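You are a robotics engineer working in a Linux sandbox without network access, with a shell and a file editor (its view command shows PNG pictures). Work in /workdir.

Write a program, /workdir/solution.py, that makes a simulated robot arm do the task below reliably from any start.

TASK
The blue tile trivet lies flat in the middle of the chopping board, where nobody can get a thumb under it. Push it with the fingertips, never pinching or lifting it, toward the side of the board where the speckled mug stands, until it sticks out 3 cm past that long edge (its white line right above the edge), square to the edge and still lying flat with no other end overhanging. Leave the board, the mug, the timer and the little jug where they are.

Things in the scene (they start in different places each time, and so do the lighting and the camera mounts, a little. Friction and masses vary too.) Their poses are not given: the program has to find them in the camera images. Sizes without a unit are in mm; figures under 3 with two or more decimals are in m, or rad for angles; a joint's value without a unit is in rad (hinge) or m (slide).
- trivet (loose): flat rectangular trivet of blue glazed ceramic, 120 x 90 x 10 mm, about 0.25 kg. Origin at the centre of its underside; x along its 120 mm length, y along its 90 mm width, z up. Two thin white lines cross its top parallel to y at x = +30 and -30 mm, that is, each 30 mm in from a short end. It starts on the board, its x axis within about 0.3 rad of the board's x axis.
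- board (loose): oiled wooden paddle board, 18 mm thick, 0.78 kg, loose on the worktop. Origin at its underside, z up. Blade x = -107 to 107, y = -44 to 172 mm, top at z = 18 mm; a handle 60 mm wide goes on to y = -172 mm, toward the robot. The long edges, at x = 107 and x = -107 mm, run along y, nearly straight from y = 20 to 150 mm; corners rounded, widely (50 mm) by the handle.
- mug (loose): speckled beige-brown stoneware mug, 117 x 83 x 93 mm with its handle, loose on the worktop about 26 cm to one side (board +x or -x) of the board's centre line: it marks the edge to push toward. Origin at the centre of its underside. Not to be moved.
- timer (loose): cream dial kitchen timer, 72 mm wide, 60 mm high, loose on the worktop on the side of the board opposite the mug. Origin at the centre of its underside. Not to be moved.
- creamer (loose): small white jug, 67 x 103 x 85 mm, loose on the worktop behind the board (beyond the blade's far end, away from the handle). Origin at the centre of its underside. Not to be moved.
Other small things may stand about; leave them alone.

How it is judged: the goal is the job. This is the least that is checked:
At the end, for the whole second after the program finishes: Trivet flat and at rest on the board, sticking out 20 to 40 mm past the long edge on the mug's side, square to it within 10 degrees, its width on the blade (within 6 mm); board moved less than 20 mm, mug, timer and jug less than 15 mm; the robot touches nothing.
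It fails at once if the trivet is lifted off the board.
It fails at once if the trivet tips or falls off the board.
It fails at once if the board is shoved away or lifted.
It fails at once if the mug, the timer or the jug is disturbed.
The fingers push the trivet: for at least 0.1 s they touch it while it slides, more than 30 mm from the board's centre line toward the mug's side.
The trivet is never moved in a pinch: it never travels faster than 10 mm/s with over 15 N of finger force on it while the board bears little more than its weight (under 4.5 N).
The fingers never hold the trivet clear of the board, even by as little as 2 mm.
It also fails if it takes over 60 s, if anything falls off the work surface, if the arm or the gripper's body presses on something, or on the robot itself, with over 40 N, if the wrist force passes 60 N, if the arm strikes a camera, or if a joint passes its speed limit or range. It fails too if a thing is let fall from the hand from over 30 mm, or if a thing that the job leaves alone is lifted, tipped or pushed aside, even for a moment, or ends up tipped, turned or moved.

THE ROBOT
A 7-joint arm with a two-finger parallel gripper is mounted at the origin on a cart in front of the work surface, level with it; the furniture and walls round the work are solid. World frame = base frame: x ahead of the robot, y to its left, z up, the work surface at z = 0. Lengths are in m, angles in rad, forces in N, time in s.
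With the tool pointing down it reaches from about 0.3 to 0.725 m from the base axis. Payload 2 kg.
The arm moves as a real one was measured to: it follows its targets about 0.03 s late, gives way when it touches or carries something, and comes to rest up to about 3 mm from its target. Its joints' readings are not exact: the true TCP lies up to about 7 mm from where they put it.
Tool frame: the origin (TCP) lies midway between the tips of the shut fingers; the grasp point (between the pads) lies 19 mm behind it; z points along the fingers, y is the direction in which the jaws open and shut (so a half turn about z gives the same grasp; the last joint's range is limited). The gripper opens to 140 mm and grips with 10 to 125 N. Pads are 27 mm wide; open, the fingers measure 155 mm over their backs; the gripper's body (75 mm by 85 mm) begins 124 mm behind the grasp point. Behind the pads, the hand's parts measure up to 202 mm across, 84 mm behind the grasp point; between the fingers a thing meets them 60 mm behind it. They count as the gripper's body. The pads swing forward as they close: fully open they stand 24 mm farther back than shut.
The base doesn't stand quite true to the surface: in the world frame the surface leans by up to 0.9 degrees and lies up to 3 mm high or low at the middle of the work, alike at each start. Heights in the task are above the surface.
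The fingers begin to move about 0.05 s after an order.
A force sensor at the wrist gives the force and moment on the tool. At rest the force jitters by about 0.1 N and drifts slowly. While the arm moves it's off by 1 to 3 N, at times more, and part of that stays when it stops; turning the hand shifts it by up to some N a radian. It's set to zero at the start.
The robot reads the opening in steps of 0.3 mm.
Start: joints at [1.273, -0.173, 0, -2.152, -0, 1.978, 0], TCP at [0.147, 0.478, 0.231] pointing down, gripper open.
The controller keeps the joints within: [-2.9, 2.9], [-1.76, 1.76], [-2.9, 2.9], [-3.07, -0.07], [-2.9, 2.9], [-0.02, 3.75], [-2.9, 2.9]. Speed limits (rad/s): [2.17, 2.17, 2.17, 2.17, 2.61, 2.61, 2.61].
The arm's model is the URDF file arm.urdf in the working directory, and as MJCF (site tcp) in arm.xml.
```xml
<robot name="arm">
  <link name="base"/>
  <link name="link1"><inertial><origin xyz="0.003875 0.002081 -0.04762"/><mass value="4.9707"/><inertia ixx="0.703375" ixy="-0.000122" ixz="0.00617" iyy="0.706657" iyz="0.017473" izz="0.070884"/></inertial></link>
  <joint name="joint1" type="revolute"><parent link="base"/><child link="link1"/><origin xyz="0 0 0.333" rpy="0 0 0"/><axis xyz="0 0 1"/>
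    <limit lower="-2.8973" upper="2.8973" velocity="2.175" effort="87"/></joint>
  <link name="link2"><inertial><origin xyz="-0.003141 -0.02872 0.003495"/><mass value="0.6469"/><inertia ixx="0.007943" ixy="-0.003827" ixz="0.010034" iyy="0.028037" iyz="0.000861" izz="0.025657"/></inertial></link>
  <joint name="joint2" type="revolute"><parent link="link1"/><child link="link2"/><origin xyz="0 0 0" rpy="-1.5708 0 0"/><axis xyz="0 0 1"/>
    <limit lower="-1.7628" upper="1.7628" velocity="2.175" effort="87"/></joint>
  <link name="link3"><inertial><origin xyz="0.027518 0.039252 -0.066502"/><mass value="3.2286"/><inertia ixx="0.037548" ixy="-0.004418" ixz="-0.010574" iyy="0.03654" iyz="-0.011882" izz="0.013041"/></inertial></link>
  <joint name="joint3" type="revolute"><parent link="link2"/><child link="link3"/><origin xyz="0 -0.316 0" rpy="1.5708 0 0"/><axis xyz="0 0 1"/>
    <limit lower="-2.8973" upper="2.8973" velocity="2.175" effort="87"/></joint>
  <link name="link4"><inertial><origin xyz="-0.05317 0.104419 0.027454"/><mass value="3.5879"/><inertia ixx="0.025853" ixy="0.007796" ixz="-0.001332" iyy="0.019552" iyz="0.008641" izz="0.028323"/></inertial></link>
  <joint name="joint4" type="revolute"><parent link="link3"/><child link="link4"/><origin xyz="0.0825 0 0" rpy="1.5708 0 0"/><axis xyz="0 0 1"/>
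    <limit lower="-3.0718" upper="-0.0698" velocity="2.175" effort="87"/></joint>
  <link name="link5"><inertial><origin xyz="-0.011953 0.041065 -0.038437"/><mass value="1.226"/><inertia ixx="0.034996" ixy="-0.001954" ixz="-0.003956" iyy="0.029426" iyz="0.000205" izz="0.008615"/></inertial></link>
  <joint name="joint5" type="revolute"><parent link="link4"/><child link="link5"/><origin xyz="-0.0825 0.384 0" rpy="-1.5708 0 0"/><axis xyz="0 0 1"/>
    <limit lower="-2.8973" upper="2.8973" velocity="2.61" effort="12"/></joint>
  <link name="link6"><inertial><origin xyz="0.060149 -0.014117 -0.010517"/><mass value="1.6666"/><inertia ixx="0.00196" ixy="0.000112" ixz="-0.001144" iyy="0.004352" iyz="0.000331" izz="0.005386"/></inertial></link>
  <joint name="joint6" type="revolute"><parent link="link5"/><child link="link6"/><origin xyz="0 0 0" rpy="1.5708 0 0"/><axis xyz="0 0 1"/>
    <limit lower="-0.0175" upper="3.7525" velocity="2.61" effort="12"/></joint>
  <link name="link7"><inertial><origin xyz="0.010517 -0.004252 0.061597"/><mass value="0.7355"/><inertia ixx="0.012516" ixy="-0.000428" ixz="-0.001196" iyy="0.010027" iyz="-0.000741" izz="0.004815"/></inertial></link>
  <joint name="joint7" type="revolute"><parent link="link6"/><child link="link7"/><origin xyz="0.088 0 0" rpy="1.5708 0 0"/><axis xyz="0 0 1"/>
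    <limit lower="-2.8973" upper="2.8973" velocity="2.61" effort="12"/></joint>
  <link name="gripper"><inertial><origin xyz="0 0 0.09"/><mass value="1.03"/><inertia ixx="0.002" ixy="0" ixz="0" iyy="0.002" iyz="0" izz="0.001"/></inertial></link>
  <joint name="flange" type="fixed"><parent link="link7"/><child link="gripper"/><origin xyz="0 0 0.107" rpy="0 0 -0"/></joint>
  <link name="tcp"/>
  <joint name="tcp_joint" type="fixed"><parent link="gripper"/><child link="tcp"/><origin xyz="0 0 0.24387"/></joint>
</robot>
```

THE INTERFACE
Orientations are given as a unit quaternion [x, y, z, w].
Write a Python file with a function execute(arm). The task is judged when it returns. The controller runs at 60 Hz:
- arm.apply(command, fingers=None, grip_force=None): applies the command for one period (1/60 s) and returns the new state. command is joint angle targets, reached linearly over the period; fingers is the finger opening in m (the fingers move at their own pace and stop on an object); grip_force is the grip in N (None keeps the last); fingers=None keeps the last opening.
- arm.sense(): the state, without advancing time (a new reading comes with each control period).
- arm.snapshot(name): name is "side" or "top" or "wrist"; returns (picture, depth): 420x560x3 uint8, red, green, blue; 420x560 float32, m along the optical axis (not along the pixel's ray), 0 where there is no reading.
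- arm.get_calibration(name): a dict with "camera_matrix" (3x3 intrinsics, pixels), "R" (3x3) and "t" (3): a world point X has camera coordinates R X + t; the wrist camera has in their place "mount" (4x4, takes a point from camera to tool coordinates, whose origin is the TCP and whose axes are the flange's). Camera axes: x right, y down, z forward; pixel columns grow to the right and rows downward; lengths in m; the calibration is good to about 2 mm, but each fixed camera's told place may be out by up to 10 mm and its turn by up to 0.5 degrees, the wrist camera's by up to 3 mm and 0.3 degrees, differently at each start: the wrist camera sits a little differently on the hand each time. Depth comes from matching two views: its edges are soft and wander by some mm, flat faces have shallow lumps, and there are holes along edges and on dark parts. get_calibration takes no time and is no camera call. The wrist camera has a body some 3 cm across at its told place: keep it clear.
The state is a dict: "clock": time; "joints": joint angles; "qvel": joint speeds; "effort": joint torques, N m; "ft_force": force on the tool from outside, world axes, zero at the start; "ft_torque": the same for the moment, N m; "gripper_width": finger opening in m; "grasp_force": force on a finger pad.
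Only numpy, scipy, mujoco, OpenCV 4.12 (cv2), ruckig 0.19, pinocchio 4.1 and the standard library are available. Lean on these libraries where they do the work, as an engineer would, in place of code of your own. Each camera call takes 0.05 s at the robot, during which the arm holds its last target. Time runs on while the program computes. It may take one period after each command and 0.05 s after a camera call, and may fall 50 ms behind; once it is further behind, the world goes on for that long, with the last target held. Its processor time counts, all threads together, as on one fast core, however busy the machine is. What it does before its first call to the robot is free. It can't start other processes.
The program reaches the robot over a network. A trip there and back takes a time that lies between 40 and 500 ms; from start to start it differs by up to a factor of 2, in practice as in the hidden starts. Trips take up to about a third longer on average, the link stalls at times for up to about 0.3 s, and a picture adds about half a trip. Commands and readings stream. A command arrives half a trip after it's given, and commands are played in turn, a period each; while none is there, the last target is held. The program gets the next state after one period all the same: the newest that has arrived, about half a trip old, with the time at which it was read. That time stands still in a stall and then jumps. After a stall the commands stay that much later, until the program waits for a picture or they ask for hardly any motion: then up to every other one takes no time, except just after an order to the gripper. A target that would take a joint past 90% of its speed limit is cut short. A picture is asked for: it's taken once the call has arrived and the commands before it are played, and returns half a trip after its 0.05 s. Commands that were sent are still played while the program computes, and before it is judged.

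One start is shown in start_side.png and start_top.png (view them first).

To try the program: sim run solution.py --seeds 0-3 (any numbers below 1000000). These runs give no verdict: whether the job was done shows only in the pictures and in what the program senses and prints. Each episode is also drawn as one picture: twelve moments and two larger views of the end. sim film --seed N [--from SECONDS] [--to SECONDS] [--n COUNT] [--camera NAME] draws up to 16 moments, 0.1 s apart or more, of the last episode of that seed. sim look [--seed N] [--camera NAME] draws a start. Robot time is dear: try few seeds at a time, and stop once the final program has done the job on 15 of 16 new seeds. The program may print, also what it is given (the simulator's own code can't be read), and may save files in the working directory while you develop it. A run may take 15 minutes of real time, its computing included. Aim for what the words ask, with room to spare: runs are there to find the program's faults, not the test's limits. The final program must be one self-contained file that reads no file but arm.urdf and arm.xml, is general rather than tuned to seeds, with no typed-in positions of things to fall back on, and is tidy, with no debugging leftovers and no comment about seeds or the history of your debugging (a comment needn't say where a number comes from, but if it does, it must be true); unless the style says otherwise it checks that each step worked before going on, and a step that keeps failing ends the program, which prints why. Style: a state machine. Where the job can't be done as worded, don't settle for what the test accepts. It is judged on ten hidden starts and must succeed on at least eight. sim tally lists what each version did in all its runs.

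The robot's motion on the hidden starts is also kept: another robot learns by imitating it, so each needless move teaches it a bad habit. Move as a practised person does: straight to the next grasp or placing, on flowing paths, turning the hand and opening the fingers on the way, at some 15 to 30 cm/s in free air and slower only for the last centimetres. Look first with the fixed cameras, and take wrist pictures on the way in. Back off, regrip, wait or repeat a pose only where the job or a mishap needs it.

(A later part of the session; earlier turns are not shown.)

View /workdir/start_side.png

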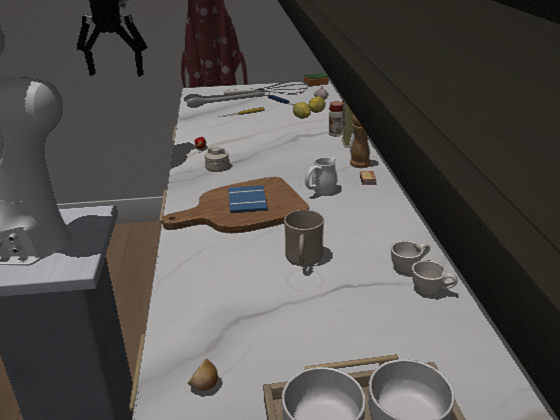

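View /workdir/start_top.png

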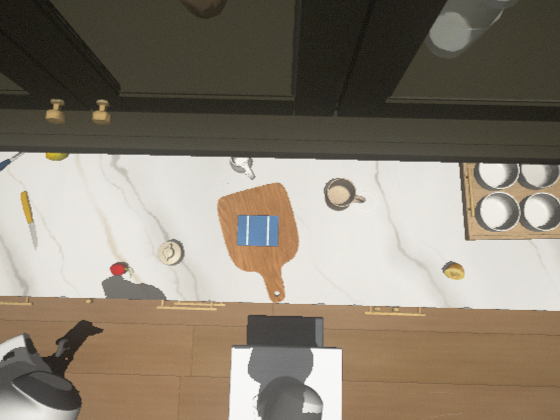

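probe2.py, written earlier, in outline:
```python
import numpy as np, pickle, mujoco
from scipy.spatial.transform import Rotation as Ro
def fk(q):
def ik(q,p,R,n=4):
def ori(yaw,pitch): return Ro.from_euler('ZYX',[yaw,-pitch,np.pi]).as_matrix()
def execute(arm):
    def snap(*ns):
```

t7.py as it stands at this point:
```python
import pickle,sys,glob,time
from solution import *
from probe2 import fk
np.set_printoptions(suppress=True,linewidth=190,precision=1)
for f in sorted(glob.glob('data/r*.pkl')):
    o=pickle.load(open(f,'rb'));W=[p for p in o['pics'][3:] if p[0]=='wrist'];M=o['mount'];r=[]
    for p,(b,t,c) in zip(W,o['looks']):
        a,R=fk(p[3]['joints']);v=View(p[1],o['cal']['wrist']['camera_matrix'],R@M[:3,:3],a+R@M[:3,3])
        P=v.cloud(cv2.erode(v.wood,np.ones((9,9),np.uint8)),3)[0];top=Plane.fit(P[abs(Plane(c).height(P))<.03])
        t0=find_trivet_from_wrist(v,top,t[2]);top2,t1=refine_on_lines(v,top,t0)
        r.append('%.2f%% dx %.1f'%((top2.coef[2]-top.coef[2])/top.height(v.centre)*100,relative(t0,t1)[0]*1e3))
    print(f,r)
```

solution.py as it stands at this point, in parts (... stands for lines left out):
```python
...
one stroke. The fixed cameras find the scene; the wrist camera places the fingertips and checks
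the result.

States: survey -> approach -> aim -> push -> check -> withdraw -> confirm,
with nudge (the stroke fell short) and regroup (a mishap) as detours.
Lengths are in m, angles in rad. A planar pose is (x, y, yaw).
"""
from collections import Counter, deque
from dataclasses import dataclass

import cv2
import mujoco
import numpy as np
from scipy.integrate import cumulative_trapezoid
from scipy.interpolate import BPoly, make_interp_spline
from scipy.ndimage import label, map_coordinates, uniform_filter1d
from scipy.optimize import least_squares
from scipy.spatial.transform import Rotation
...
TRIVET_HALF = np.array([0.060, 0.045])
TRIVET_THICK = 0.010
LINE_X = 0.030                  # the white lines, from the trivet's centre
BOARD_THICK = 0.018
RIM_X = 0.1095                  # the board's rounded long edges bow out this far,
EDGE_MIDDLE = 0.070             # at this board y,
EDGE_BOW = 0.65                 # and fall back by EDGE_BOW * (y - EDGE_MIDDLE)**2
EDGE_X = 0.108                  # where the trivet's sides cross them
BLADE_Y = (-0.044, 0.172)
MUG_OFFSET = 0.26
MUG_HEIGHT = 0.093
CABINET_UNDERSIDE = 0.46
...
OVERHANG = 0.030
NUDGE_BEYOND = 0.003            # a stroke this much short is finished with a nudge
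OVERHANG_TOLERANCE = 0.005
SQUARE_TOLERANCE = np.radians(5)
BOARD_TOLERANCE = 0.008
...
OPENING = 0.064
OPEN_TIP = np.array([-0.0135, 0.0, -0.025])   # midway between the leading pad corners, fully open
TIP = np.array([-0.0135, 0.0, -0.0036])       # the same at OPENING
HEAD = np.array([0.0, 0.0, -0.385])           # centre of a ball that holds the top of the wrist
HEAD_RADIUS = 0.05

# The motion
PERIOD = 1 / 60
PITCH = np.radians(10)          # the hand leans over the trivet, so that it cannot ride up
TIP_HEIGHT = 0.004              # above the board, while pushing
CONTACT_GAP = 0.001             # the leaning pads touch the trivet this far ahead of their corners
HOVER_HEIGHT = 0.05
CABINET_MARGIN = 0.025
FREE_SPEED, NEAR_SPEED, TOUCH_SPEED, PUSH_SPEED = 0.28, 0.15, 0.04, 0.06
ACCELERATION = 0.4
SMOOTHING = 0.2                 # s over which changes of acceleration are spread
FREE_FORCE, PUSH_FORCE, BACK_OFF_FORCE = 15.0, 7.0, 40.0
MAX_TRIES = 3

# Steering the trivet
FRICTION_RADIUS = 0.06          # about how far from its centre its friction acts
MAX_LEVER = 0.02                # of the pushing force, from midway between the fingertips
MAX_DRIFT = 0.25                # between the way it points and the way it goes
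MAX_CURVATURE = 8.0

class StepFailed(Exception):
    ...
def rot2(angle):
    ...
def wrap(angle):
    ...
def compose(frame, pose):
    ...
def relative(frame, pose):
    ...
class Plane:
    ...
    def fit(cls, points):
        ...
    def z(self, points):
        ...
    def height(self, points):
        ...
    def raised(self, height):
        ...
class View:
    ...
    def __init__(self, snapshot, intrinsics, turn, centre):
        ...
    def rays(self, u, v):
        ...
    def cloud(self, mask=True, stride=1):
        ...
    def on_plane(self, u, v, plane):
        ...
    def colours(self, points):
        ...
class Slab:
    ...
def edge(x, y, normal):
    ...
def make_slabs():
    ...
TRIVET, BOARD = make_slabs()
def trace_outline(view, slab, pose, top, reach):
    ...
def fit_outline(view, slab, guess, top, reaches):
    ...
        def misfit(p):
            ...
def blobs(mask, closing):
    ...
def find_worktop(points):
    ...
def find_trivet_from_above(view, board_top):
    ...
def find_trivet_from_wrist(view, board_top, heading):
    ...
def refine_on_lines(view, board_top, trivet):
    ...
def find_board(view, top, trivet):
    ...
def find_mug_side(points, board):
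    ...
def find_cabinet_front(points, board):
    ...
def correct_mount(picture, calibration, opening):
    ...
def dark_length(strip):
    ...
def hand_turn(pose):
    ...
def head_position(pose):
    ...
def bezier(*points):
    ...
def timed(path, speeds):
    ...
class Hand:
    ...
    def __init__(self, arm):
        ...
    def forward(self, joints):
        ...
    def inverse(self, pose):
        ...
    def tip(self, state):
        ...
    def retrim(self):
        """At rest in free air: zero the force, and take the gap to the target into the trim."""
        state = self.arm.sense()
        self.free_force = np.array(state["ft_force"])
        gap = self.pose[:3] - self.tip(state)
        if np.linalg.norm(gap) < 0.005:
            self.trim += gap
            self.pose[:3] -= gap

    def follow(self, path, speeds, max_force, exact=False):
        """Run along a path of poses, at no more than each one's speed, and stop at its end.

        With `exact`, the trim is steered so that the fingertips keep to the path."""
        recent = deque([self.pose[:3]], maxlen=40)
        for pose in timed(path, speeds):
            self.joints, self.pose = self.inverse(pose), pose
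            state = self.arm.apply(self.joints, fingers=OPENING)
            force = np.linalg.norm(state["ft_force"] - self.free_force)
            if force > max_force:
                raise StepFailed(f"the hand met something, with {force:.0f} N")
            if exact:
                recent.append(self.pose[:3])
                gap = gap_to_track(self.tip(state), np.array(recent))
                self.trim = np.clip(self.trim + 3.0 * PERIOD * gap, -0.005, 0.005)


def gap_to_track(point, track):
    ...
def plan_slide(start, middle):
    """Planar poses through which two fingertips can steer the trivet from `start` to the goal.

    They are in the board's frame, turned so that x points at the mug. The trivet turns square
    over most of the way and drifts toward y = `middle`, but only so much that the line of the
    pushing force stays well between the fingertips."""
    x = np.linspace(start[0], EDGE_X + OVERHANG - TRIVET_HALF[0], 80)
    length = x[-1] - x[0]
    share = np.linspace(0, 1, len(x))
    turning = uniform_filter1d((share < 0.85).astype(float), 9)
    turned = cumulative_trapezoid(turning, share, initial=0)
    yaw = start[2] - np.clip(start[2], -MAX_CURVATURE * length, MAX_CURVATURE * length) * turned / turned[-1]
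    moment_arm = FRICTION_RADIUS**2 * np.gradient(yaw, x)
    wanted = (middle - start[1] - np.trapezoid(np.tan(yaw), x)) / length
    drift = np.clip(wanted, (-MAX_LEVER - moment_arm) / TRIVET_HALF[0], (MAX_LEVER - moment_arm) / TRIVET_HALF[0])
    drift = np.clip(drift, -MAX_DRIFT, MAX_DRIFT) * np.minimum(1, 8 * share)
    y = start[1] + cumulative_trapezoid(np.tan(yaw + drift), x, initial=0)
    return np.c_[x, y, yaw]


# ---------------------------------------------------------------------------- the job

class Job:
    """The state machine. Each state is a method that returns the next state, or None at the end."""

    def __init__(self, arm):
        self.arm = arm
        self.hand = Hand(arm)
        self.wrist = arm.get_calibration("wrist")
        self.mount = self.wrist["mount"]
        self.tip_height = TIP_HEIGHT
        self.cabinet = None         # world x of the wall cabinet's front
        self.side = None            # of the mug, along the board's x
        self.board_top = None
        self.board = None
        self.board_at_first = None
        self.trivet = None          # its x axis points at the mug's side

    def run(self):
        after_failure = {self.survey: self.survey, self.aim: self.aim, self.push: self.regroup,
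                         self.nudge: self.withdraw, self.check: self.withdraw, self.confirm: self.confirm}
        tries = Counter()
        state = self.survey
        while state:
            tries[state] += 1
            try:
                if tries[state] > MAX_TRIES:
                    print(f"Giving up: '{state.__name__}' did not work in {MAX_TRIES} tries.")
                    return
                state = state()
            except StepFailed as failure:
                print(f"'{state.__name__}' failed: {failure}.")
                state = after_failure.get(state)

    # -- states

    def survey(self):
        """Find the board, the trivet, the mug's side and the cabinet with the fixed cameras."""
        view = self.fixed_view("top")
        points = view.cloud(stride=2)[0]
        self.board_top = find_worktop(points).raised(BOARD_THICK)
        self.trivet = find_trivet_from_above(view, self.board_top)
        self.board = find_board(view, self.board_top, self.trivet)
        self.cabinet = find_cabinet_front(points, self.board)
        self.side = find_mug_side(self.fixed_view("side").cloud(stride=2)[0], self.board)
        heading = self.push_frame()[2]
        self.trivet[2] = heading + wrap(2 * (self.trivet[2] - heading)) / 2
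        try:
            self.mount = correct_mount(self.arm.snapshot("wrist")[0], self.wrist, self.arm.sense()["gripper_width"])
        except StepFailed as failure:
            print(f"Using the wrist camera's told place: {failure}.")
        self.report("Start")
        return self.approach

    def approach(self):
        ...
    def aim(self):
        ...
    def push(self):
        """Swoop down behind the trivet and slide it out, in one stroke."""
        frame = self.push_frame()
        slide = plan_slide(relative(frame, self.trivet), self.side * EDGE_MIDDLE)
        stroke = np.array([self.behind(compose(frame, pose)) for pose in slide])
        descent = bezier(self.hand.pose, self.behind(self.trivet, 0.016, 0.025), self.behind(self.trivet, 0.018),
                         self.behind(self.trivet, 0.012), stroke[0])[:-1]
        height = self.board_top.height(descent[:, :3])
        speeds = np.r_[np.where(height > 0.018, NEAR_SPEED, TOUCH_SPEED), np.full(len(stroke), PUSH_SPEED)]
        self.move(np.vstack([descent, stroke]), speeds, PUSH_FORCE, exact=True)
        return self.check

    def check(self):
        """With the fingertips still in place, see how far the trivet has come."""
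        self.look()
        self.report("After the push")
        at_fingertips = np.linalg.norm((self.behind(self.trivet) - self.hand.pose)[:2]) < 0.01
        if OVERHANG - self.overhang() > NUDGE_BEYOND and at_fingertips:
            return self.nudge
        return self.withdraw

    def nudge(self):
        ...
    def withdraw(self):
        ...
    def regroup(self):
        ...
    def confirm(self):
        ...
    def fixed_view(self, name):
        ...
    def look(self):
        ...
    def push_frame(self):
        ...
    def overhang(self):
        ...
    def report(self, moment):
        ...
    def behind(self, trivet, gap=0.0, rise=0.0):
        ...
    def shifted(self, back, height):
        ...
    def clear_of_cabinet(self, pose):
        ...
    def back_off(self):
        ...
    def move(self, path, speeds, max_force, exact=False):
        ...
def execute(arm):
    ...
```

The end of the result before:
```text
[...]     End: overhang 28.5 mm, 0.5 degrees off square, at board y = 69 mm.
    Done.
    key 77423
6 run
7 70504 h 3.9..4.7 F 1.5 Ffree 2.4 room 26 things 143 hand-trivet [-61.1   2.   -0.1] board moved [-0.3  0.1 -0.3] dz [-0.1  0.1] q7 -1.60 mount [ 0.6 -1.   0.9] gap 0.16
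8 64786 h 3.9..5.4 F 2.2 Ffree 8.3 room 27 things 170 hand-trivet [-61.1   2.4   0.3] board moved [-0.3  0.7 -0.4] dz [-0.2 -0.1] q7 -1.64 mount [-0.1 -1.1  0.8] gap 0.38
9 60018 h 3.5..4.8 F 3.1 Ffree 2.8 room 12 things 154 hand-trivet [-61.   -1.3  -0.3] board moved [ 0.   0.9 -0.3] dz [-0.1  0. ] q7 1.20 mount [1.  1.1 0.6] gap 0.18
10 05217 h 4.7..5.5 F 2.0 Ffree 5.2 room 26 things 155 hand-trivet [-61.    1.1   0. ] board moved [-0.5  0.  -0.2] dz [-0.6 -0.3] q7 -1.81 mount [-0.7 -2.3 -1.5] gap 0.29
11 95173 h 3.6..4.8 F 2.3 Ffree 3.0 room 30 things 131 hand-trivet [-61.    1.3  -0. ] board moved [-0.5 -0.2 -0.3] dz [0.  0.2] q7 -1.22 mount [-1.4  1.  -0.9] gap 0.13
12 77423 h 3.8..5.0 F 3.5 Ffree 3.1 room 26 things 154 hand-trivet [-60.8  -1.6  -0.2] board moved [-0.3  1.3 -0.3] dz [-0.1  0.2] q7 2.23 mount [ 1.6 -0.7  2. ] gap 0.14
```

```bash
cd /workdir; python - <<'E'
import pickle,numpy as np
from solution import *
from probe2 import fk
np.set_printoptions(suppress=True,linewidth=190,precision=1)
L=pickle.load(open('data/r64786.pkl','rb'))['log'];F=np.array([l[1]['ft_force'] for l in L]);k=np.linalg.norm(F,axis=1).argmax()
print(k,len(L))
for i in range(k-12,k+14): print(i,round(L[i][1]['clock'],3),F[i],fk(L[i][1]['joints'])[0]*1e3)
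o=pickle.load(open('data/r60018.pkl','rb'));L=o['log'];print(o['cab'],[p[4] for p in o['pics']])
for i in range(180,len(L),10):
    p,R=fk(L[i][1]['joints']);H=p+R@HEAD;print(i,H*1e3,round((np.hypot(max(.578-H[0],0),max(.465-H[2],0))-.05)*1e3))
E
```

```text
129 365
117 2.2 [ 0.4 -0.1  0.3] [394.1 246.4 149.1]
118 2.2 [ 0.4 -0.1  0.3] [394.1 246.4 149.1]
119 2.2 [ 0.4 -0.1  0.3] [394.1 246.4 149.1]
120 2.2 [ 0.4 -0.1  0.3] [394.1 246.4 149.1]
121 2.2 [ 0.4 -0.1  0.3] [394.1 246.4 149.1]
122 2.442 [ 1.1  1.  -0.5] [412.1 234.2 137.7]
123 2.458 [ 0.4  1.6 -0.7] [411.3 236.  138.6]
124 2.475 [-0.1  1.7  0.3] [410.6 237.5 139.5]
125 2.492 [-1.8  3.7  1.5] [409.9 238.5 140.1]
126 2.508 [-3.  5.  2.] [409.8 239.  140.6]
127 2.525 [-2.8  6.5  2.7] [410.  238.6 140.6]
128 2.542 [-3.9  6.3  3. ] [410.9 237.4 140.2]
129 2.558 [-4.2  6.4  3.1] [412.2 235.3 139.2]
130 2.575 [-4.3  5.2  2.6] [414.3 232.4 137.8]
131 2.592 [-3.4  4.4  2.6] [417.  228.9 135.8]
132 2.608 [-2.7  2.8  1.9] [420.2 224.7 133.4]
133 2.625 [-1.7  1.1  0.7] [423.8 220.1 130.6]
134 2.642 [-1.   0.1 -0.6] [427.7 215.2 127.5]
135 2.65 [-0.6  0.1 -0.3] [429.7 212.8 125.9]
136 2.667 [ 0.9 -1.8 -0.9] [433.9 207.9 122.6]
137 2.692 [ 2.4 -2.7 -0.7] [439.8 201.1 117.4]
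138 2.708 [ 1.9 -3.  -1.3] [443.6 197.  114.1]
139 2.725 [ 1.1 -2.9 -1.9] [447.1 193.4 110.8]
140 2.742 [ 0.  -3.7 -3.1] [450.3 190.5 107.8]
141 2.758 [ 1.  -2.9 -2.1] [453.1 188.  105.1]
142 2.775 [ 2.2 -3.2 -1.9] [455.7 186.1 102.6]
0.5883719391193842 [0, 0, 0, 218, 394, 451, 451, 451]
180 [466.4 -16.4 479.5] 62
190 [487.6 -36.9 464. ] 40
200 [502.4 -50.3 453.3] 27
210 [510.7 -57.5 447.1] 20
220 [513.5 -59.4 445.5] 17
230 [513.7 -59.4 445. ] 17
240 [519.1 -60.  438.8] 14
250 [530.6 -61.7 424. ] 13
260 [536.8 -62.2 410.9] 18
270 [537.3 -61.1 407.5] 20
280 [537.  -57.9 401.1] 26
290 [535.1 -51.5 399. ] 29
300 [531.1 -45.1 400.3] 30
310 [527.1 -36.5 400.3] 32
320 [524.8 -26.7 400.4] 34
330 [522.2 -17.7 400.4] 35
340 [520.2  -8.1 400.5] 37
350 [518.7   1.4 400.6] 38
360 [517.3  10.9 400.7] 38
370 [516.4  20.7 400.8] 39
380 [515.8  30.8 400.8] 39
390 [515.4  37.5 400.9] 40
400 [515.4  37.8 400.9] 40
410 [515.5  36.8 401. ] 39
420 [515.9  27.6 406.8] 35
430 [514.8  20.2 427.9] 23
440 [512.5  19.2 443.7] 19
450 [512.3  19.  445.5] 19
```

```bash
cd /workdir; python - <<'E'
s=open('solution.py').read()
def rep(a,b):
    global s
    assert s.count(a)==1,a
    s=s.replace(a,b)
rep("15.0, 7.0, 40.0","25.0, 8.0, 40.0")
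rep("import Counter, deque","import Counter")
rep("recent = deque([self.pose[:3]], maxlen=40)","track, last_reading = [self.pose[:3]], None")
rep("""            if exact:
                recent.append(self.pose[:3])
                gap = gap_to_track(self.tip(state), np.array(recent))
                self.trim = np.clip(self.trim + 3.0 * PERIOD * gap, -0.005, 0.005)
""","""            track.append(pose[:3])
            if exact and state["clock"] != last_reading:
                gap = gap_to_track(self.tip(state), np.array(track))
                self.trim = np.clip(self.trim + TRIM_RATE * PERIOD * gap, -MAX_TRIM, MAX_TRIM)
            last_reading = state["clock"]
""")
rep("np.linalg.norm(gap) < 0.005","np.linalg.norm(gap) < MAX_TRIM")
rep("MAX_TRIES = 3\n","TRIM_RATE = 2.5                 # 1/s\nMAX_TRIM = 0.005\nMAX_TRIES = 3\n")
rep("""        self.cabinet = find_cabinet_front(points, self.board)
        self.side = find_mug_side(self.fixed_view("side").cloud(stride=2)[0], self.board)
""","""        side_points = self.fixed_view("side").cloud(stride=2)[0]
        self.side = find_mug_side(side_points, self.board)
        self.cabinet = min(find_cabinet_front(p, self.board) for p in (points, side_points))
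""")
rep("""        descent = bezier(self.hand.pose, self.behind(self.trivet, 0.016, 0.025), self.behind(self.trivet, 0.018),
                         self.behind(self.trivet, 0.012), stroke[0])[:-1]
""","""        descent = bezier(self.hand.pose, self.clear_of_cabinet(self.behind(self.trivet, 0.016, 0.025)),
                         self.behind(self.trivet, 0.018), self.behind(self.trivet, 0.012), stroke[0])[:-1]
""")
a=s.index("    def run(self):");b=s.index("    # -- states")
s=s[:a]+'''    def run(self):
        after_failure = {self.survey: self.survey, self.aim: self.aim, self.push: self.regroup,
                         self.nudge: self.withdraw, self.check: self.withdraw, self.confirm: self.confirm}
        limited = (self.survey, self.aim, self.push, self.confirm)  # each begins with the hand clear
        state = self.survey
        while state:
            if state in limited and self.tries[state] == MAX_TRIES:
                print(f"Not done: '{state.__name__}' did not work in {MAX_TRIES} tries.")
                return
            self.tries[state] += 1
            try:
                state = state()
            except StepFailed as failure:
                print(f"'{state.__name__}' failed: {failure}.")
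                state = after_failure.get(state)

'''+s[b:]
rep("NUDGE_BEYOND and at_fingertips:","NUDGE_BEYOND and at_fingertips and self.tries[self.nudge] < MAX_TRIES:")
rep("""        self.tip_height = TIP_HEIGHT
""","""        self.tip_height = TIP_HEIGHT
        self.tries = Counter()
""")
open('solution.py','w').write(s)
E
(sed 's/^TIP_HEIGHT = 0.004/TIP_HEIGHT = -0.0012/' solution.py; cat tail.txt) > f1.py; (sed 's/^CONTACT_GAP = 0.001/CONTACT_GAP = 0.007/' solution.py; cat tail.txt) > f2.py
sim run f1.py --seeds 13; sim run f2.py --seeds 9 | tee out.txt; python an.py
```

```text
seed 13: ran (11.56 s)
  peaks (forces smoothed over 0.04 s; joint_speed as a share of its limit): {'wrist_N': 6.29, 'joint_speed': 0.37}
  printed:
    Start: overhang -27.1 mm, -17.2 degrees off square, at board y = 69 mm.
    Before the push: overhang -26.1 mm, -17.1 degrees off square, at board y = 67 mm.
    'push' failed: the hand met something, with 13 N.
    Before the push: overhang -26.1 mm, -17.1 degrees off square, at board y = 67 mm.
    After the push: overhang 30.4 mm, 0.2 degrees off square, at board y = 74 mm.
    End: overhang 29.4 mm, 0.5 degrees off square, at board y = 73 mm.
    Done.
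    key 50777
seed 13 drawn, picture: /workdir/pics/film_28_13.png
1 run
seed 9: ran (10.37 s)
  peaks (forces smoothed over 0.04 s; joint_speed as a share of its limit): {'wrist_N': 2.01, 'joint_speed': 0.31}
  printed:
    Start: overhang -58.9 mm, 14.4 degrees off square, at board y = 68 mm.
    Before the push: overhang -58.5 mm, 14.5 degrees off square, at board y = 66 mm.
    After the push: overhang 24.1 mm, 0.3 degrees off square, at board y = 67 mm.
    After the push: overhang 30.0 mm, 0.2 degrees off square, at board y = 67 mm.
    End: overhang 29.4 mm, 0.5 degrees off square, at board y = 67 mm.
    Done.
    key 60018
seed 9 drawn, picture: /workdir/pics/film_29_9.png
1 run
9 60018 h 3.9..4.8 F 2.7 Ffree 2.9 room 26 things 153 hand-trivet [-61.   -0.1  -0.3] board moved [ 0.4  0.7 -0.3] dz [-0.2 -0.5 -0.4] q7 1.21 mount [1.  1.1 0.6] gap 0.18
```

```bash
cd /workdir; cat > t8.py <<'E'
import pickle,glob
from solution import *
from probe2 import fk
np.set_printoptions(suppress=True,linewidth=190,precision=1)
rng=np.random.default_rng(0)
class Fake:
    def __init__(s,o,f): s.o,s.f,s.k,s.st=o,f,0,o['pics'][0][2]
    def sense(s): return s.st
    def get_calibration(s,n): return s.o['cal'][n]
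    def snapshot(s,n):
        p=s.o['pics'][s.k];s.k+=1;s.st=p[3];assert p[0]==n
        return np.clip(s.f(p[1][0].astype(float))+rng.normal(0,2,p[1][0].shape),0,255).astype(np.uint8),p[1][1]
import io,contextlib
for name,f in dict(same=lambda x:x,dark=lambda x:x*.6,bright=lambda x:x*1.3,haze=lambda x:x*.85+35,warm=lambda x:x*[1.08,1,.9],cold=lambda x:x*[.9,1,1.08]).items():
    R=[]
    for fn in sorted(glob.glob('data/r*.pkl')):
        o=pickle.load(open(fn,'rb'));j=Job(Fake(o,f));b=io.StringIO()
        try:
            with contextlib.redirect_stdout(b): j.survey()
            if 'told' in b.getvalue(): print(name,fn,'mount fallback')
            assert j.side==o['side']
            e=[]
            for k in o['looks']:
                j.look();j.board_at_first=j.board
                e.append([abs(j.overhang()-(relative(k[0]+[0,0,0 if j.side>0 else np.pi],k[1])[0]+.06-EDGE_X)),abs(j.board_top.z(k[1])-Plane(k[2]).z(k[1])+(j.mount-o['mount'])[2,3]*0),abs(wrap(j.trivet[2]-k[1][2]))/17.45])
            R.append(np.max(e,0)*1e3)
        except StepFailed as x: print(name,fn,j.arm.k,x)
    print(name,len(R),np.max(R,0),np.median(R,0))
E
python t8.py 2>&1 | tail -40; awk 'length>120' solution.py; sed -n '1,75p;345,700p' solution.py
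```

```text
same 11 [0.2 1.5 0. ] [0.  0.1 0. ]
dark 11 [0.2 1.6 0.1] [0.1 0.1 0. ]
bright 11 [0.2 1.7 0. ] [0.1 0.2 0. ]
haze 11 [0.3 1.6 0.1] [0.1 0.1 0. ]
warm data/r05217.pkl 4 too little of the board's outline shows
warm data/r64786.pkl 4 too little of the board's outline shows
warm 9 [0.9 1.6 0.1] [0.1 0.1 0. ]
cold 11 [0.2 1.6 0.1] [0.1 0.1 0. ]
"""Push the trivet past the long edge of the chopping board, on the mug's side.

Two fingertips, held apart behind the trivet's short end, steer it square and slide it out in
one stroke. The fixed cameras find the scene; the wrist camera places the fingertips and checks
the result.

States: survey -> approach -> aim -> push -> check -> withdraw -> confirm,
with nudge (the stroke fell short) and regroup (a mishap) as detours.
Lengths are in m, angles in rad. A planar pose is (x, y, yaw).
"""
from collections import Counter
from dataclasses import dataclass

import cv2
import mujoco
import numpy as np
from scipy.integrate import cumulative_trapezoid
from scipy.interpolate import BPoly, make_interp_spline
from scipy.ndimage import label, map_coordinates, uniform_filter1d
from scipy.optimize import least_squares
from scipy.spatial.transform import Rotation

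# The things
TRIVET_HALF = np.array([0.060, 0.045])
TRIVET_THICK = 0.010
LINE_X = 0.030                  # the white lines, from the trivet's centre
BOARD_THICK = 0.018
RIM_X = 0.1095                  # the board's rounded long edges bow out this far,
EDGE_MIDDLE = 0.070             # at this board y,
EDGE_BOW = 0.65                 # and fall back by EDGE_BOW * (y - EDGE_MIDDLE)**2
EDGE_X = 0.108                  # where the trivet's sides cross them
BLADE_Y = (-0.044, 0.172)
MUG_OFFSET = 0.26
MUG_HEIGHT = 0.093
CABINET_UNDERSIDE = 0.46

# The goal
OVERHANG = 0.030
NUDGE_BEYOND = 0.003            # a stroke this much short is finished with a nudge
OVERHANG_TOLERANCE = 0.005
SQUARE_TOLERANCE = np.radians(5)
BOARD_TOLERANCE = 0.008

# The hand, in the tool frame. It pushes toward its -x, with the wrist camera in front.
OPENING = 0.064
OPEN_TIP = np.array([-0.0135, 0.0, -0.025])   # midway between the leading pad corners, fully open
TIP = np.array([-0.0135, 0.0, -0.0036])       # the same at OPENING
HEAD = np.array([0.0, 0.0, -0.385])           # centre of a ball that holds the top of the wrist
HEAD_RADIUS = 0.05

# The motion
PERIOD = 1 / 60
PITCH = np.radians(10)          # the hand leans over the trivet, so that it cannot ride up
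TIP_HEIGHT = 0.004              # above the board, while pushing
CONTACT_GAP = 0.001             # the leaning pads touch the trivet this far ahead of their corners
HOVER_HEIGHT = 0.05
CABINET_MARGIN = 0.025
FREE_SPEED, NEAR_SPEED, TOUCH_SPEED, PUSH_SPEED = 0.28, 0.15, 0.04, 0.06
ACCELERATION = 0.4
SMOOTHING = 0.2                 # s over which changes of acceleration are spread
FREE_FORCE, PUSH_FORCE, BACK_OFF_FORCE = 25.0, 8.0, 40.0
TRIM_RATE = 2.5                 # 1/s
MAX_TRIM = 0.005
MAX_TRIES = 3

# Steering the trivet
FRICTION_RADIUS = 0.06          # about how far from its centre its friction acts
MAX_LEVER = 0.02                # of the pushing force, from midway between the fingertips
MAX_DRIFT = 0.25                # between the way it points and the way it goes
MAX_CURVATURE = 8.0


class StepFailed(Exception):
    """A step did not work; the message says why."""

        window = grey[v - 10:v + 30, u - 12:u + 13][:, ::side]
        patches = label(window <= cv2.threshold(window.copy(), 0, 255, cv2.THRESH_OTSU)[0])[0]
        pad = patches == patches[-1, 0]
        row = np.argmax(pad.sum(axis=1) >= 4)
        column = np.argmin(pad[min(row + 8, 39)])
        if not (3 <= row <= 18 and 6 <= column <= 21):
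            raise StepFailed("the fingertips do not show in the wrist picture")
        inner = column - 4.5 + dark_length(window[row + 3:row + 20, column - 4:column + 4])
        end = row + 3.5 - dark_length(window[row - 3:row + 4, max(0, column - 10):column - 3][::-1].T)
        u = u + side * (inner - 12)
        end_ray, inner_ray = to_tool @ [u, v - 10 + end, 1], to_tool @ [u, v - 10 + row + 11, 1]
        ahead.append(end_ray[0] / end_ray[2])
        across.append(inner_ray[1] / inner_ray[2])
    place = OPEN_TIP - np.array([np.mean(ahead), np.mean(across), 1]) * opening / (across[0] - across[1])
    if np.linalg.norm(place - mount[:3, 3]) > 0.006:
        raise StepFailed("the fingertips are not where the wrist camera should see them")
    mount[:3, 3] = place
    return mount


def dark_length(strip):
    """Mean length, in pixels, of the dark start of a strip's rows, which end light."""
    profile = strip.mean(axis=0)
    return np.clip((profile[-1] - profile) / max(profile[-1] - profile[:2].mean(), 1), 0, 1).sum()


# ---------------------------------------------------------------------------- moving
# A hand pose is (x, y, z of TIP, yaw, pitch, tilt about world x, tilt about world y).

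def hand_turn(pose):
    pose = np.asarray(pose)
    angles = np.stack(np.broadcast_arrays(pose[..., 3], -pose[..., 4], np.pi), axis=-1)
    tilt = np.stack(np.broadcast_arrays(pose[..., 5], pose[..., 6], 0.0), axis=-1)
    return Rotation.from_rotvec(tilt) * Rotation.from_euler("ZYX", angles)


def head_position(pose):
    return pose[..., :3] + hand_turn(pose).apply(HEAD - TIP)


def bezier(*points):
    return BPoly(np.array(points)[:, None], [0, 1])(np.linspace(0, 1, 80))


def timed(path, speeds):
    """The poses along a path, one per period, from rest to rest, braking ahead of slow stretches."""
    steps = np.maximum(np.linalg.norm(np.diff(path[:, :4] * [1, 1, 1, 0.08], axis=0), axis=1), 1e-7)
    distance = np.r_[0, np.cumsum(steps)]
    limit = np.r_[0, np.broadcast_to(speeds, len(path))[1:-1], 0]**2
    gain = 2 * ACCELERATION * distance
    speed = np.sqrt(np.minimum(np.minimum.accumulate(limit - gain) + gain,
                               np.minimum.accumulate((limit + gain)[::-1])[::-1] - gain).clip(0))
    times = np.r_[0, np.cumsum(2 * steps / (speed[1:] + speed[:-1]))]
    ticks = np.arange(-SMOOTHING / 2, times[-1] + SMOOTHING / 2 + PERIOD, PERIOD)
    covered = uniform_filter1d(np.interp(ticks, times, distance), int(SMOOTHING / PERIOD) | 1, mode="nearest")
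    return make_interp_spline(distance, path, k=1)(covered)


class Hand:
    """The arm, moved by hand poses along paths."""

    def __init__(self, arm):
        self.model = mujoco.MjModel.from_xml_path("arm.xml")
        self.data = mujoco.MjData(self.model)
        self.arm = arm
        self.joints = np.array(arm.sense()["joints"])
        tcp, turn = self.forward(self.joints)
        self.pose = np.r_[tcp + turn @ TIP, np.arctan2(turn[1, 0], turn[0, 0]), 0, 0, 0]
        self.trim = np.zeros(3)         # added to the targets, to make up for sag and friction
        self.free_force = np.zeros(3)   # what the sensor reads while the hand touches nothing

    def forward(self, joints):
        self.data.qpos[:] = joints
        mujoco.mj_kinematics(self.model, self.data)
        return self.data.site_xpos[0].copy(), self.data.site_xmat[0].reshape(3, 3).copy()

    def inverse(self, pose):
        """Joint angles for a pose, near the last ones; joint 3 stays put, to keep the elbow up."""
        goal_turn = hand_turn(pose).as_matrix()
        goal = pose[:3] + self.trim - goal_turn @ TIP
        joints, free, jacobian = self.joints.copy(), [0, 1, 3, 4, 5, 6], np.zeros((6, 7))
        for _ in range(2):
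            tcp, turn = self.forward(joints)
            mujoco.mj_comPos(self.model, self.data)
            mujoco.mj_jacSite(self.model, self.data, jacobian[:3], jacobian[3:], 0)
            error = np.r_[goal - tcp, Rotation.from_matrix(goal_turn @ turn.T).as_rotvec()]
            joints[free] += np.linalg.solve(jacobian[:, free], error)
        low, high = self.model.jnt_range.T
        if np.abs(joints - self.joints).max() > 0.1 or np.any((joints < low + 0.05) | (joints > high - 0.05)):
            raise StepFailed("the path leads out of the arm's reach")
        return joints

    def tip(self, state):
        tcp, turn = self.forward(state["joints"])
        return tcp + turn @ TIP

    def retrim(self):
        """At rest in free air: zero the force, and take the gap to the target into the trim."""
        state = self.arm.sense()
        self.free_force = np.array(state["ft_force"])
        gap = self.pose[:3] - self.tip(state)
        if np.linalg.norm(gap) < MAX_TRIM:
            self.trim += gap
            self.pose[:3] -= gap

    def follow(self, path, speeds, max_force, exact=False):
        """Run along a path of poses, at no more than each one's speed, and stop at its end.

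        With `exact`, the trim is steered so that the fingertips keep to the path."""
        track, last_reading = [self.pose[:3]], None
        for pose in timed(path, speeds):
            self.joints, self.pose = self.inverse(pose), pose
            state = self.arm.apply(self.joints, fingers=OPENING)
            force = np.linalg.norm(state["ft_force"] - self.free_force)
            if force > max_force:
                raise StepFailed(f"the hand met something, with {force:.0f} N")
            track.append(pose[:3])
            if exact and state["clock"] != last_reading:
                gap = gap_to_track(self.tip(state), np.array(track))
                self.trim = np.clip(self.trim + TRIM_RATE * PERIOD * gap, -MAX_TRIM, MAX_TRIM)
            last_reading = state["clock"]


def gap_to_track(point, track):
    """From a point to the nearest place on a polyline; this does not depend on the link's delay."""
    legs = np.diff(track, axis=0)
    share = np.sum((point - track[:-1]) * legs, axis=1) / np.maximum(np.sum(legs**2, axis=1), 1e-12)
    gaps = track[:-1] + np.clip(share, 0, 1)[:, None] * legs - point
    return gaps[np.argmin(np.linalg.norm(gaps, axis=1))]


def plan_slide(start, middle):
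    """Planar poses through which two fingertips can steer the trivet from `start` to the goal.

    They are in the board's frame, turned so that x points at the mug. The trivet turns square
    over most of the way and drifts toward y = `middle`, but only so much that the line of the
    pushing force stays well between the fingertips."""
    x = np.linspace(start[0], EDGE_X + OVERHANG - TRIVET_HALF[0], 80)
    length = x[-1] - x[0]
    share = np.linspace(0, 1, len(x))
    turning = uniform_filter1d((share < 0.85).astype(float), 9)
    turned = cumulative_trapezoid(turning, share, initial=0)
    yaw = start[2] - np.clip(start[2], -MAX_CURVATURE * length, MAX_CURVATURE * length) * turned / turned[-1]
    moment_arm = FRICTION_RADIUS**2 * np.gradient(yaw, x)
    wanted = (middle - start[1] - np.trapezoid(np.tan(yaw), x)) / length
    drift = np.clip(wanted, (-MAX_LEVER - moment_arm) / TRIVET_HALF[0], (MAX_LEVER - moment_arm) / TRIVET_HALF[0])
    drift = np.clip(drift, -MAX_DRIFT, MAX_DRIFT) * np.minimum(1, 8 * share)
    y = start[1] + cumulative_trapezoid(np.tan(yaw + drift), x, initial=0)
    return np.c_[x, y, yaw]


# ---------------------------------------------------------------------------- the job

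class Job:
    """The state machine. Each state is a method that returns the next state, or None at the end."""

    def __init__(self, arm):
        self.arm = arm
        self.hand = Hand(arm)
        self.wrist = arm.get_calibration("wrist")
        self.mount = self.wrist["mount"]
        self.tip_height = TIP_HEIGHT
        self.tries = Counter()
        self.cabinet = None         # world x of the wall cabinet's front
        self.side = None            # of the mug, along the board's x
        self.board_top = None
        self.board = None
        self.board_at_first = None
        self.trivet = None          # its x axis points at the mug's side

    def run(self):
        after_failure = {self.survey: self.survey, self.aim: self.aim, self.push: self.regroup,
                         self.nudge: self.withdraw, self.check: self.withdraw, self.confirm: self.confirm}
        limited = (self.survey, self.aim, self.push, self.confirm)  # each begins with the hand clear
        state = self.survey
        while state:
            if state in limited and self.tries[state] == MAX_TRIES:
                print(f"Not done: '{state.__name__}' did not work in {MAX_TRIES} tries.")
                return
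            self.tries[state] += 1
            try:
                state = state()
            except StepFailed as failure:
                print(f"'{state.__name__}' failed: {failure}.")
                state = after_failure.get(state)

    # -- states

    def survey(self):
        """Find the board, the trivet, the mug's side and the cabinet with the fixed cameras."""
        view = self.fixed_view("top")
        points = view.cloud(stride=2)[0]
        self.board_top = find_worktop(points).raised(BOARD_THICK)
        self.trivet = find_trivet_from_above(view, self.board_top)
        self.board = find_board(view, self.board_top, self.trivet)
        side_points = self.fixed_view("side").cloud(stride=2)[0]
        self.side = find_mug_side(side_points, self.board)
        self.cabinet = min(find_cabinet_front(p, self.board) for p in (points, side_points))
        heading = self.push_frame()[2]
        self.trivet[2] = heading + wrap(2 * (self.trivet[2] - heading)) / 2
        try:
            self.mount = correct_mount(self.arm.snapshot("wrist")[0], self.wrist, self.arm.sense()["gripper_width"])
        except StepFailed as failure:
            print(f"Using the wrist camera's told place: {failure}.")
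        self.report("Start")
        return self.approach

    def approach(self):
        """Arch over the things on the worktop to just above and behind the trivet."""
        start, hover = self.hand.pose, self.clear_of_cabinet(self.behind(self.trivet, 0.015, HOVER_HEIGHT))
        via = start + 0.65 * (hover - start)
        via[2] = max(start[2] - 0.03, hover[2])
        self.move(bezier(start, via, hover), FREE_SPEED, FREE_FORCE)
        return self.aim

    def aim(self):
        """Measure the board's height and both poses again from close by, relative to the hand."""
        self.look()
        self.hand.retrim()
        if self.board_at_first is None:
            self.board_at_first = self.board
        self.report("Before the push")
        return self.push if self.overhang() < OVERHANG - OVERHANG_TOLERANCE else self.confirm

    def push(self):
        """Swoop down behind the trivet and slide it out, in one stroke."""
        frame = self.push_frame()
        slide = plan_slide(relative(frame, self.trivet), self.side * EDGE_MIDDLE)
        stroke = np.array([self.behind(compose(frame, pose)) for pose in slide])
        descent = bezier(self.hand.pose, self.clear_of_cabinet(self.behind(self.trivet, 0.016, 0.025)),
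                         self.behind(self.trivet, 0.018), self.behind(self.trivet, 0.012), stroke[0])[:-1]
        height = self.board_top.height(descent[:, :3])
        speeds = np.r_[np.where(height > 0.018, NEAR_SPEED, TOUCH_SPEED), np.full(len(stroke), PUSH_SPEED)]
        self.move(np.vstack([descent, stroke]), speeds, PUSH_FORCE, exact=True)
        return self.check

    def check(self):
        """With the fingertips still in place, see how far the trivet has come."""
        self.look()
        self.report("After the push")
        at_fingertips = np.linalg.norm((self.behind(self.trivet) - self.hand.pose)[:2]) < 0.01
        if OVERHANG - self.overhang() > NUDGE_BEYOND and at_fingertips and self.tries[self.nudge] < MAX_TRIES:
            return self.nudge
        return self.withdraw

    def nudge(self):
        """Push on by what is missing."""
        goal = self.hand.pose.copy()
        goal[:2] += rot2(self.push_frame()[2]) @ [OVERHANG - self.overhang(), 0]
        goal[2] = self.board_top.z(goal) + self.tip_height
        self.move(bezier(self.hand.pose, goal), TOUCH_SPEED, PUSH_FORCE, exact=True)
        return self.check

    def withdraw(self):
        """Leave the trivet backward, so as not to lift its end, and rise."""
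        self.back_off()
        return self.confirm

    def regroup(self):
        """Back off for a fresh look, and push a little higher in case the fingertips met the board."""
        self.back_off()
        self.tip_height += 0.0015
        return self.aim

    def confirm(self):
        """Judge the result with the hand clear; push again if the trivet was left well short."""
        self.look()
        self.report("End")
        _, y, yaw = relative(self.push_frame(), self.trivet)
        if np.linalg.norm(self.board[:2] - self.board_at_first[:2]) > BOARD_TOLERANCE:
            print("Not done: the board has moved.")
        elif self.overhang() < OVERHANG - OVERHANG_TOLERANCE:
            return self.push
        elif self.overhang() > OVERHANG + OVERHANG_TOLERANCE or abs(yaw) > SQUARE_TOLERANCE:
            print("Not done: the trivet is off its mark, with no room left to steer it.")
        elif not BLADE_Y[0] + TRIVET_HALF[1] < self.side * y < BLADE_Y[1] - TRIVET_HALF[1]:
            print("Not done: the trivet also overhangs an end of the blade.")
        else:
            print("Done.")
        return None

    # -- looking

    def fixed_view(self, name):
        camera = self.arm.get_calibration(name)
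        return View(self.arm.snapshot(name), camera["camera_matrix"], camera["R"].T, -camera["R"].T @ camera["t"])

    def look(self):
        """Update the board's top and the two poses from a wrist picture."""
        snapshot = self.arm.snapshot("wrist")
        tcp, turn = self.hand.forward(self.arm.sense()["joints"])
        view = View(snapshot, self.wrist["camera_matrix"], turn @ self.mount[:3, :3], tcp + turn @ self.mount[:3, 3])
        points = view.cloud(cv2.erode(view.wood, np.ones((9, 9), np.uint8)), 3)[0]
        top = Plane.fit(points[np.abs(self.board_top.height(points)) < 0.03])
        top, trivet = refine_on_lines(view, top, find_trivet_from_wrist(view, top, self.push_frame()[2]))
        if self.board_at_first is None:  # the top camera's error is alike for trivet and board
            guess = compose(trivet, relative(self.trivet, self.board))
        else:
            guess = self.board
        self.board = fit_outline(view, BOARD, guess, top, (0.010, 0.005))
        self.board_top, self.trivet = top, trivet

    def push_frame(self):
        """The board's frame, turned so that x points at the mug's side."""
        return self.board + [0, 0, 0 if self.side > 0 else np.pi]

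    def overhang(self):
        return relative(self.push_frame(), self.trivet)[0] + TRIVET_HALF[0] - EDGE_X

    def report(self, moment):
        _, y, yaw = relative(self.push_frame(), self.trivet)
        print(f"{moment}: overhang {1000 * self.overhang():.1f} mm, {np.degrees(yaw):.1f} degrees off square, "
              f"at board y = {1000 * self.side * y:.0f} mm.")

    # -- hand poses and moves

    def behind(self, trivet, gap=0.0, rise=0.0):
        """The hand pose for pushing the trivet, fingertips level; or `gap` behind and `rise` above that."""
        x, y, heading = compose(trivet, np.array([-TRIVET_HALF[0] - CONTACT_GAP - gap, 0, 0]))
        slope_x, slope_y, _ = self.board_top.coef
        z = self.board_top.z(np.array([x, y])) + self.tip_height + rise
        return np.array([x, y, z, wrap(heading + np.pi), PITCH, slope_y, -slope_x])

    def shifted(self, back, height):
        """The present hand pose, drawn `back` and put at `height` above the board."""
        pose = self.hand.pose.copy()
        pose[:2] += rot2(pose[3]) @ [back, 0]
        pose[2] = self.board_top.z(pose) + height
        return pose

    def clear_of_cabinet(self, pose):
        """The pose, leaning toward the robot if the top of the wrist would come near the cabinet."""
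        excess = head_position(pose)[0] + HEAD_RADIUS + CABINET_MARGIN - self.cabinet
        return pose - np.r_[np.zeros(6), max(0.0, excess) / np.linalg.norm(HEAD)]

    def back_off(self):
        via = self.shifted(0.016, self.board_top.height(self.hand.pose[:3]) + 0.002)
        goal = self.clear_of_cabinet(self.shifted(0.02, HOVER_HEIGHT))
        self.move(bezier(self.hand.pose, via, goal), NEAR_SPEED, BACK_OFF_FORCE)

    def move(self, path, speeds, max_force, exact=False):
        head = head_position(path)
        room = np.hypot(np.maximum(self.cabinet - head[:, 0], 0), np.maximum(CABINET_UNDERSIDE - head[:, 2], 0))
        if room.min() < HEAD_RADIUS:
            raise StepFailed("the wrist would touch the wall cabinet")
        self.hand.follow(path, speeds, max_force, exact)


def execute(arm):
    cv2.setNumThreads(1)
    Job(arm).run()
```

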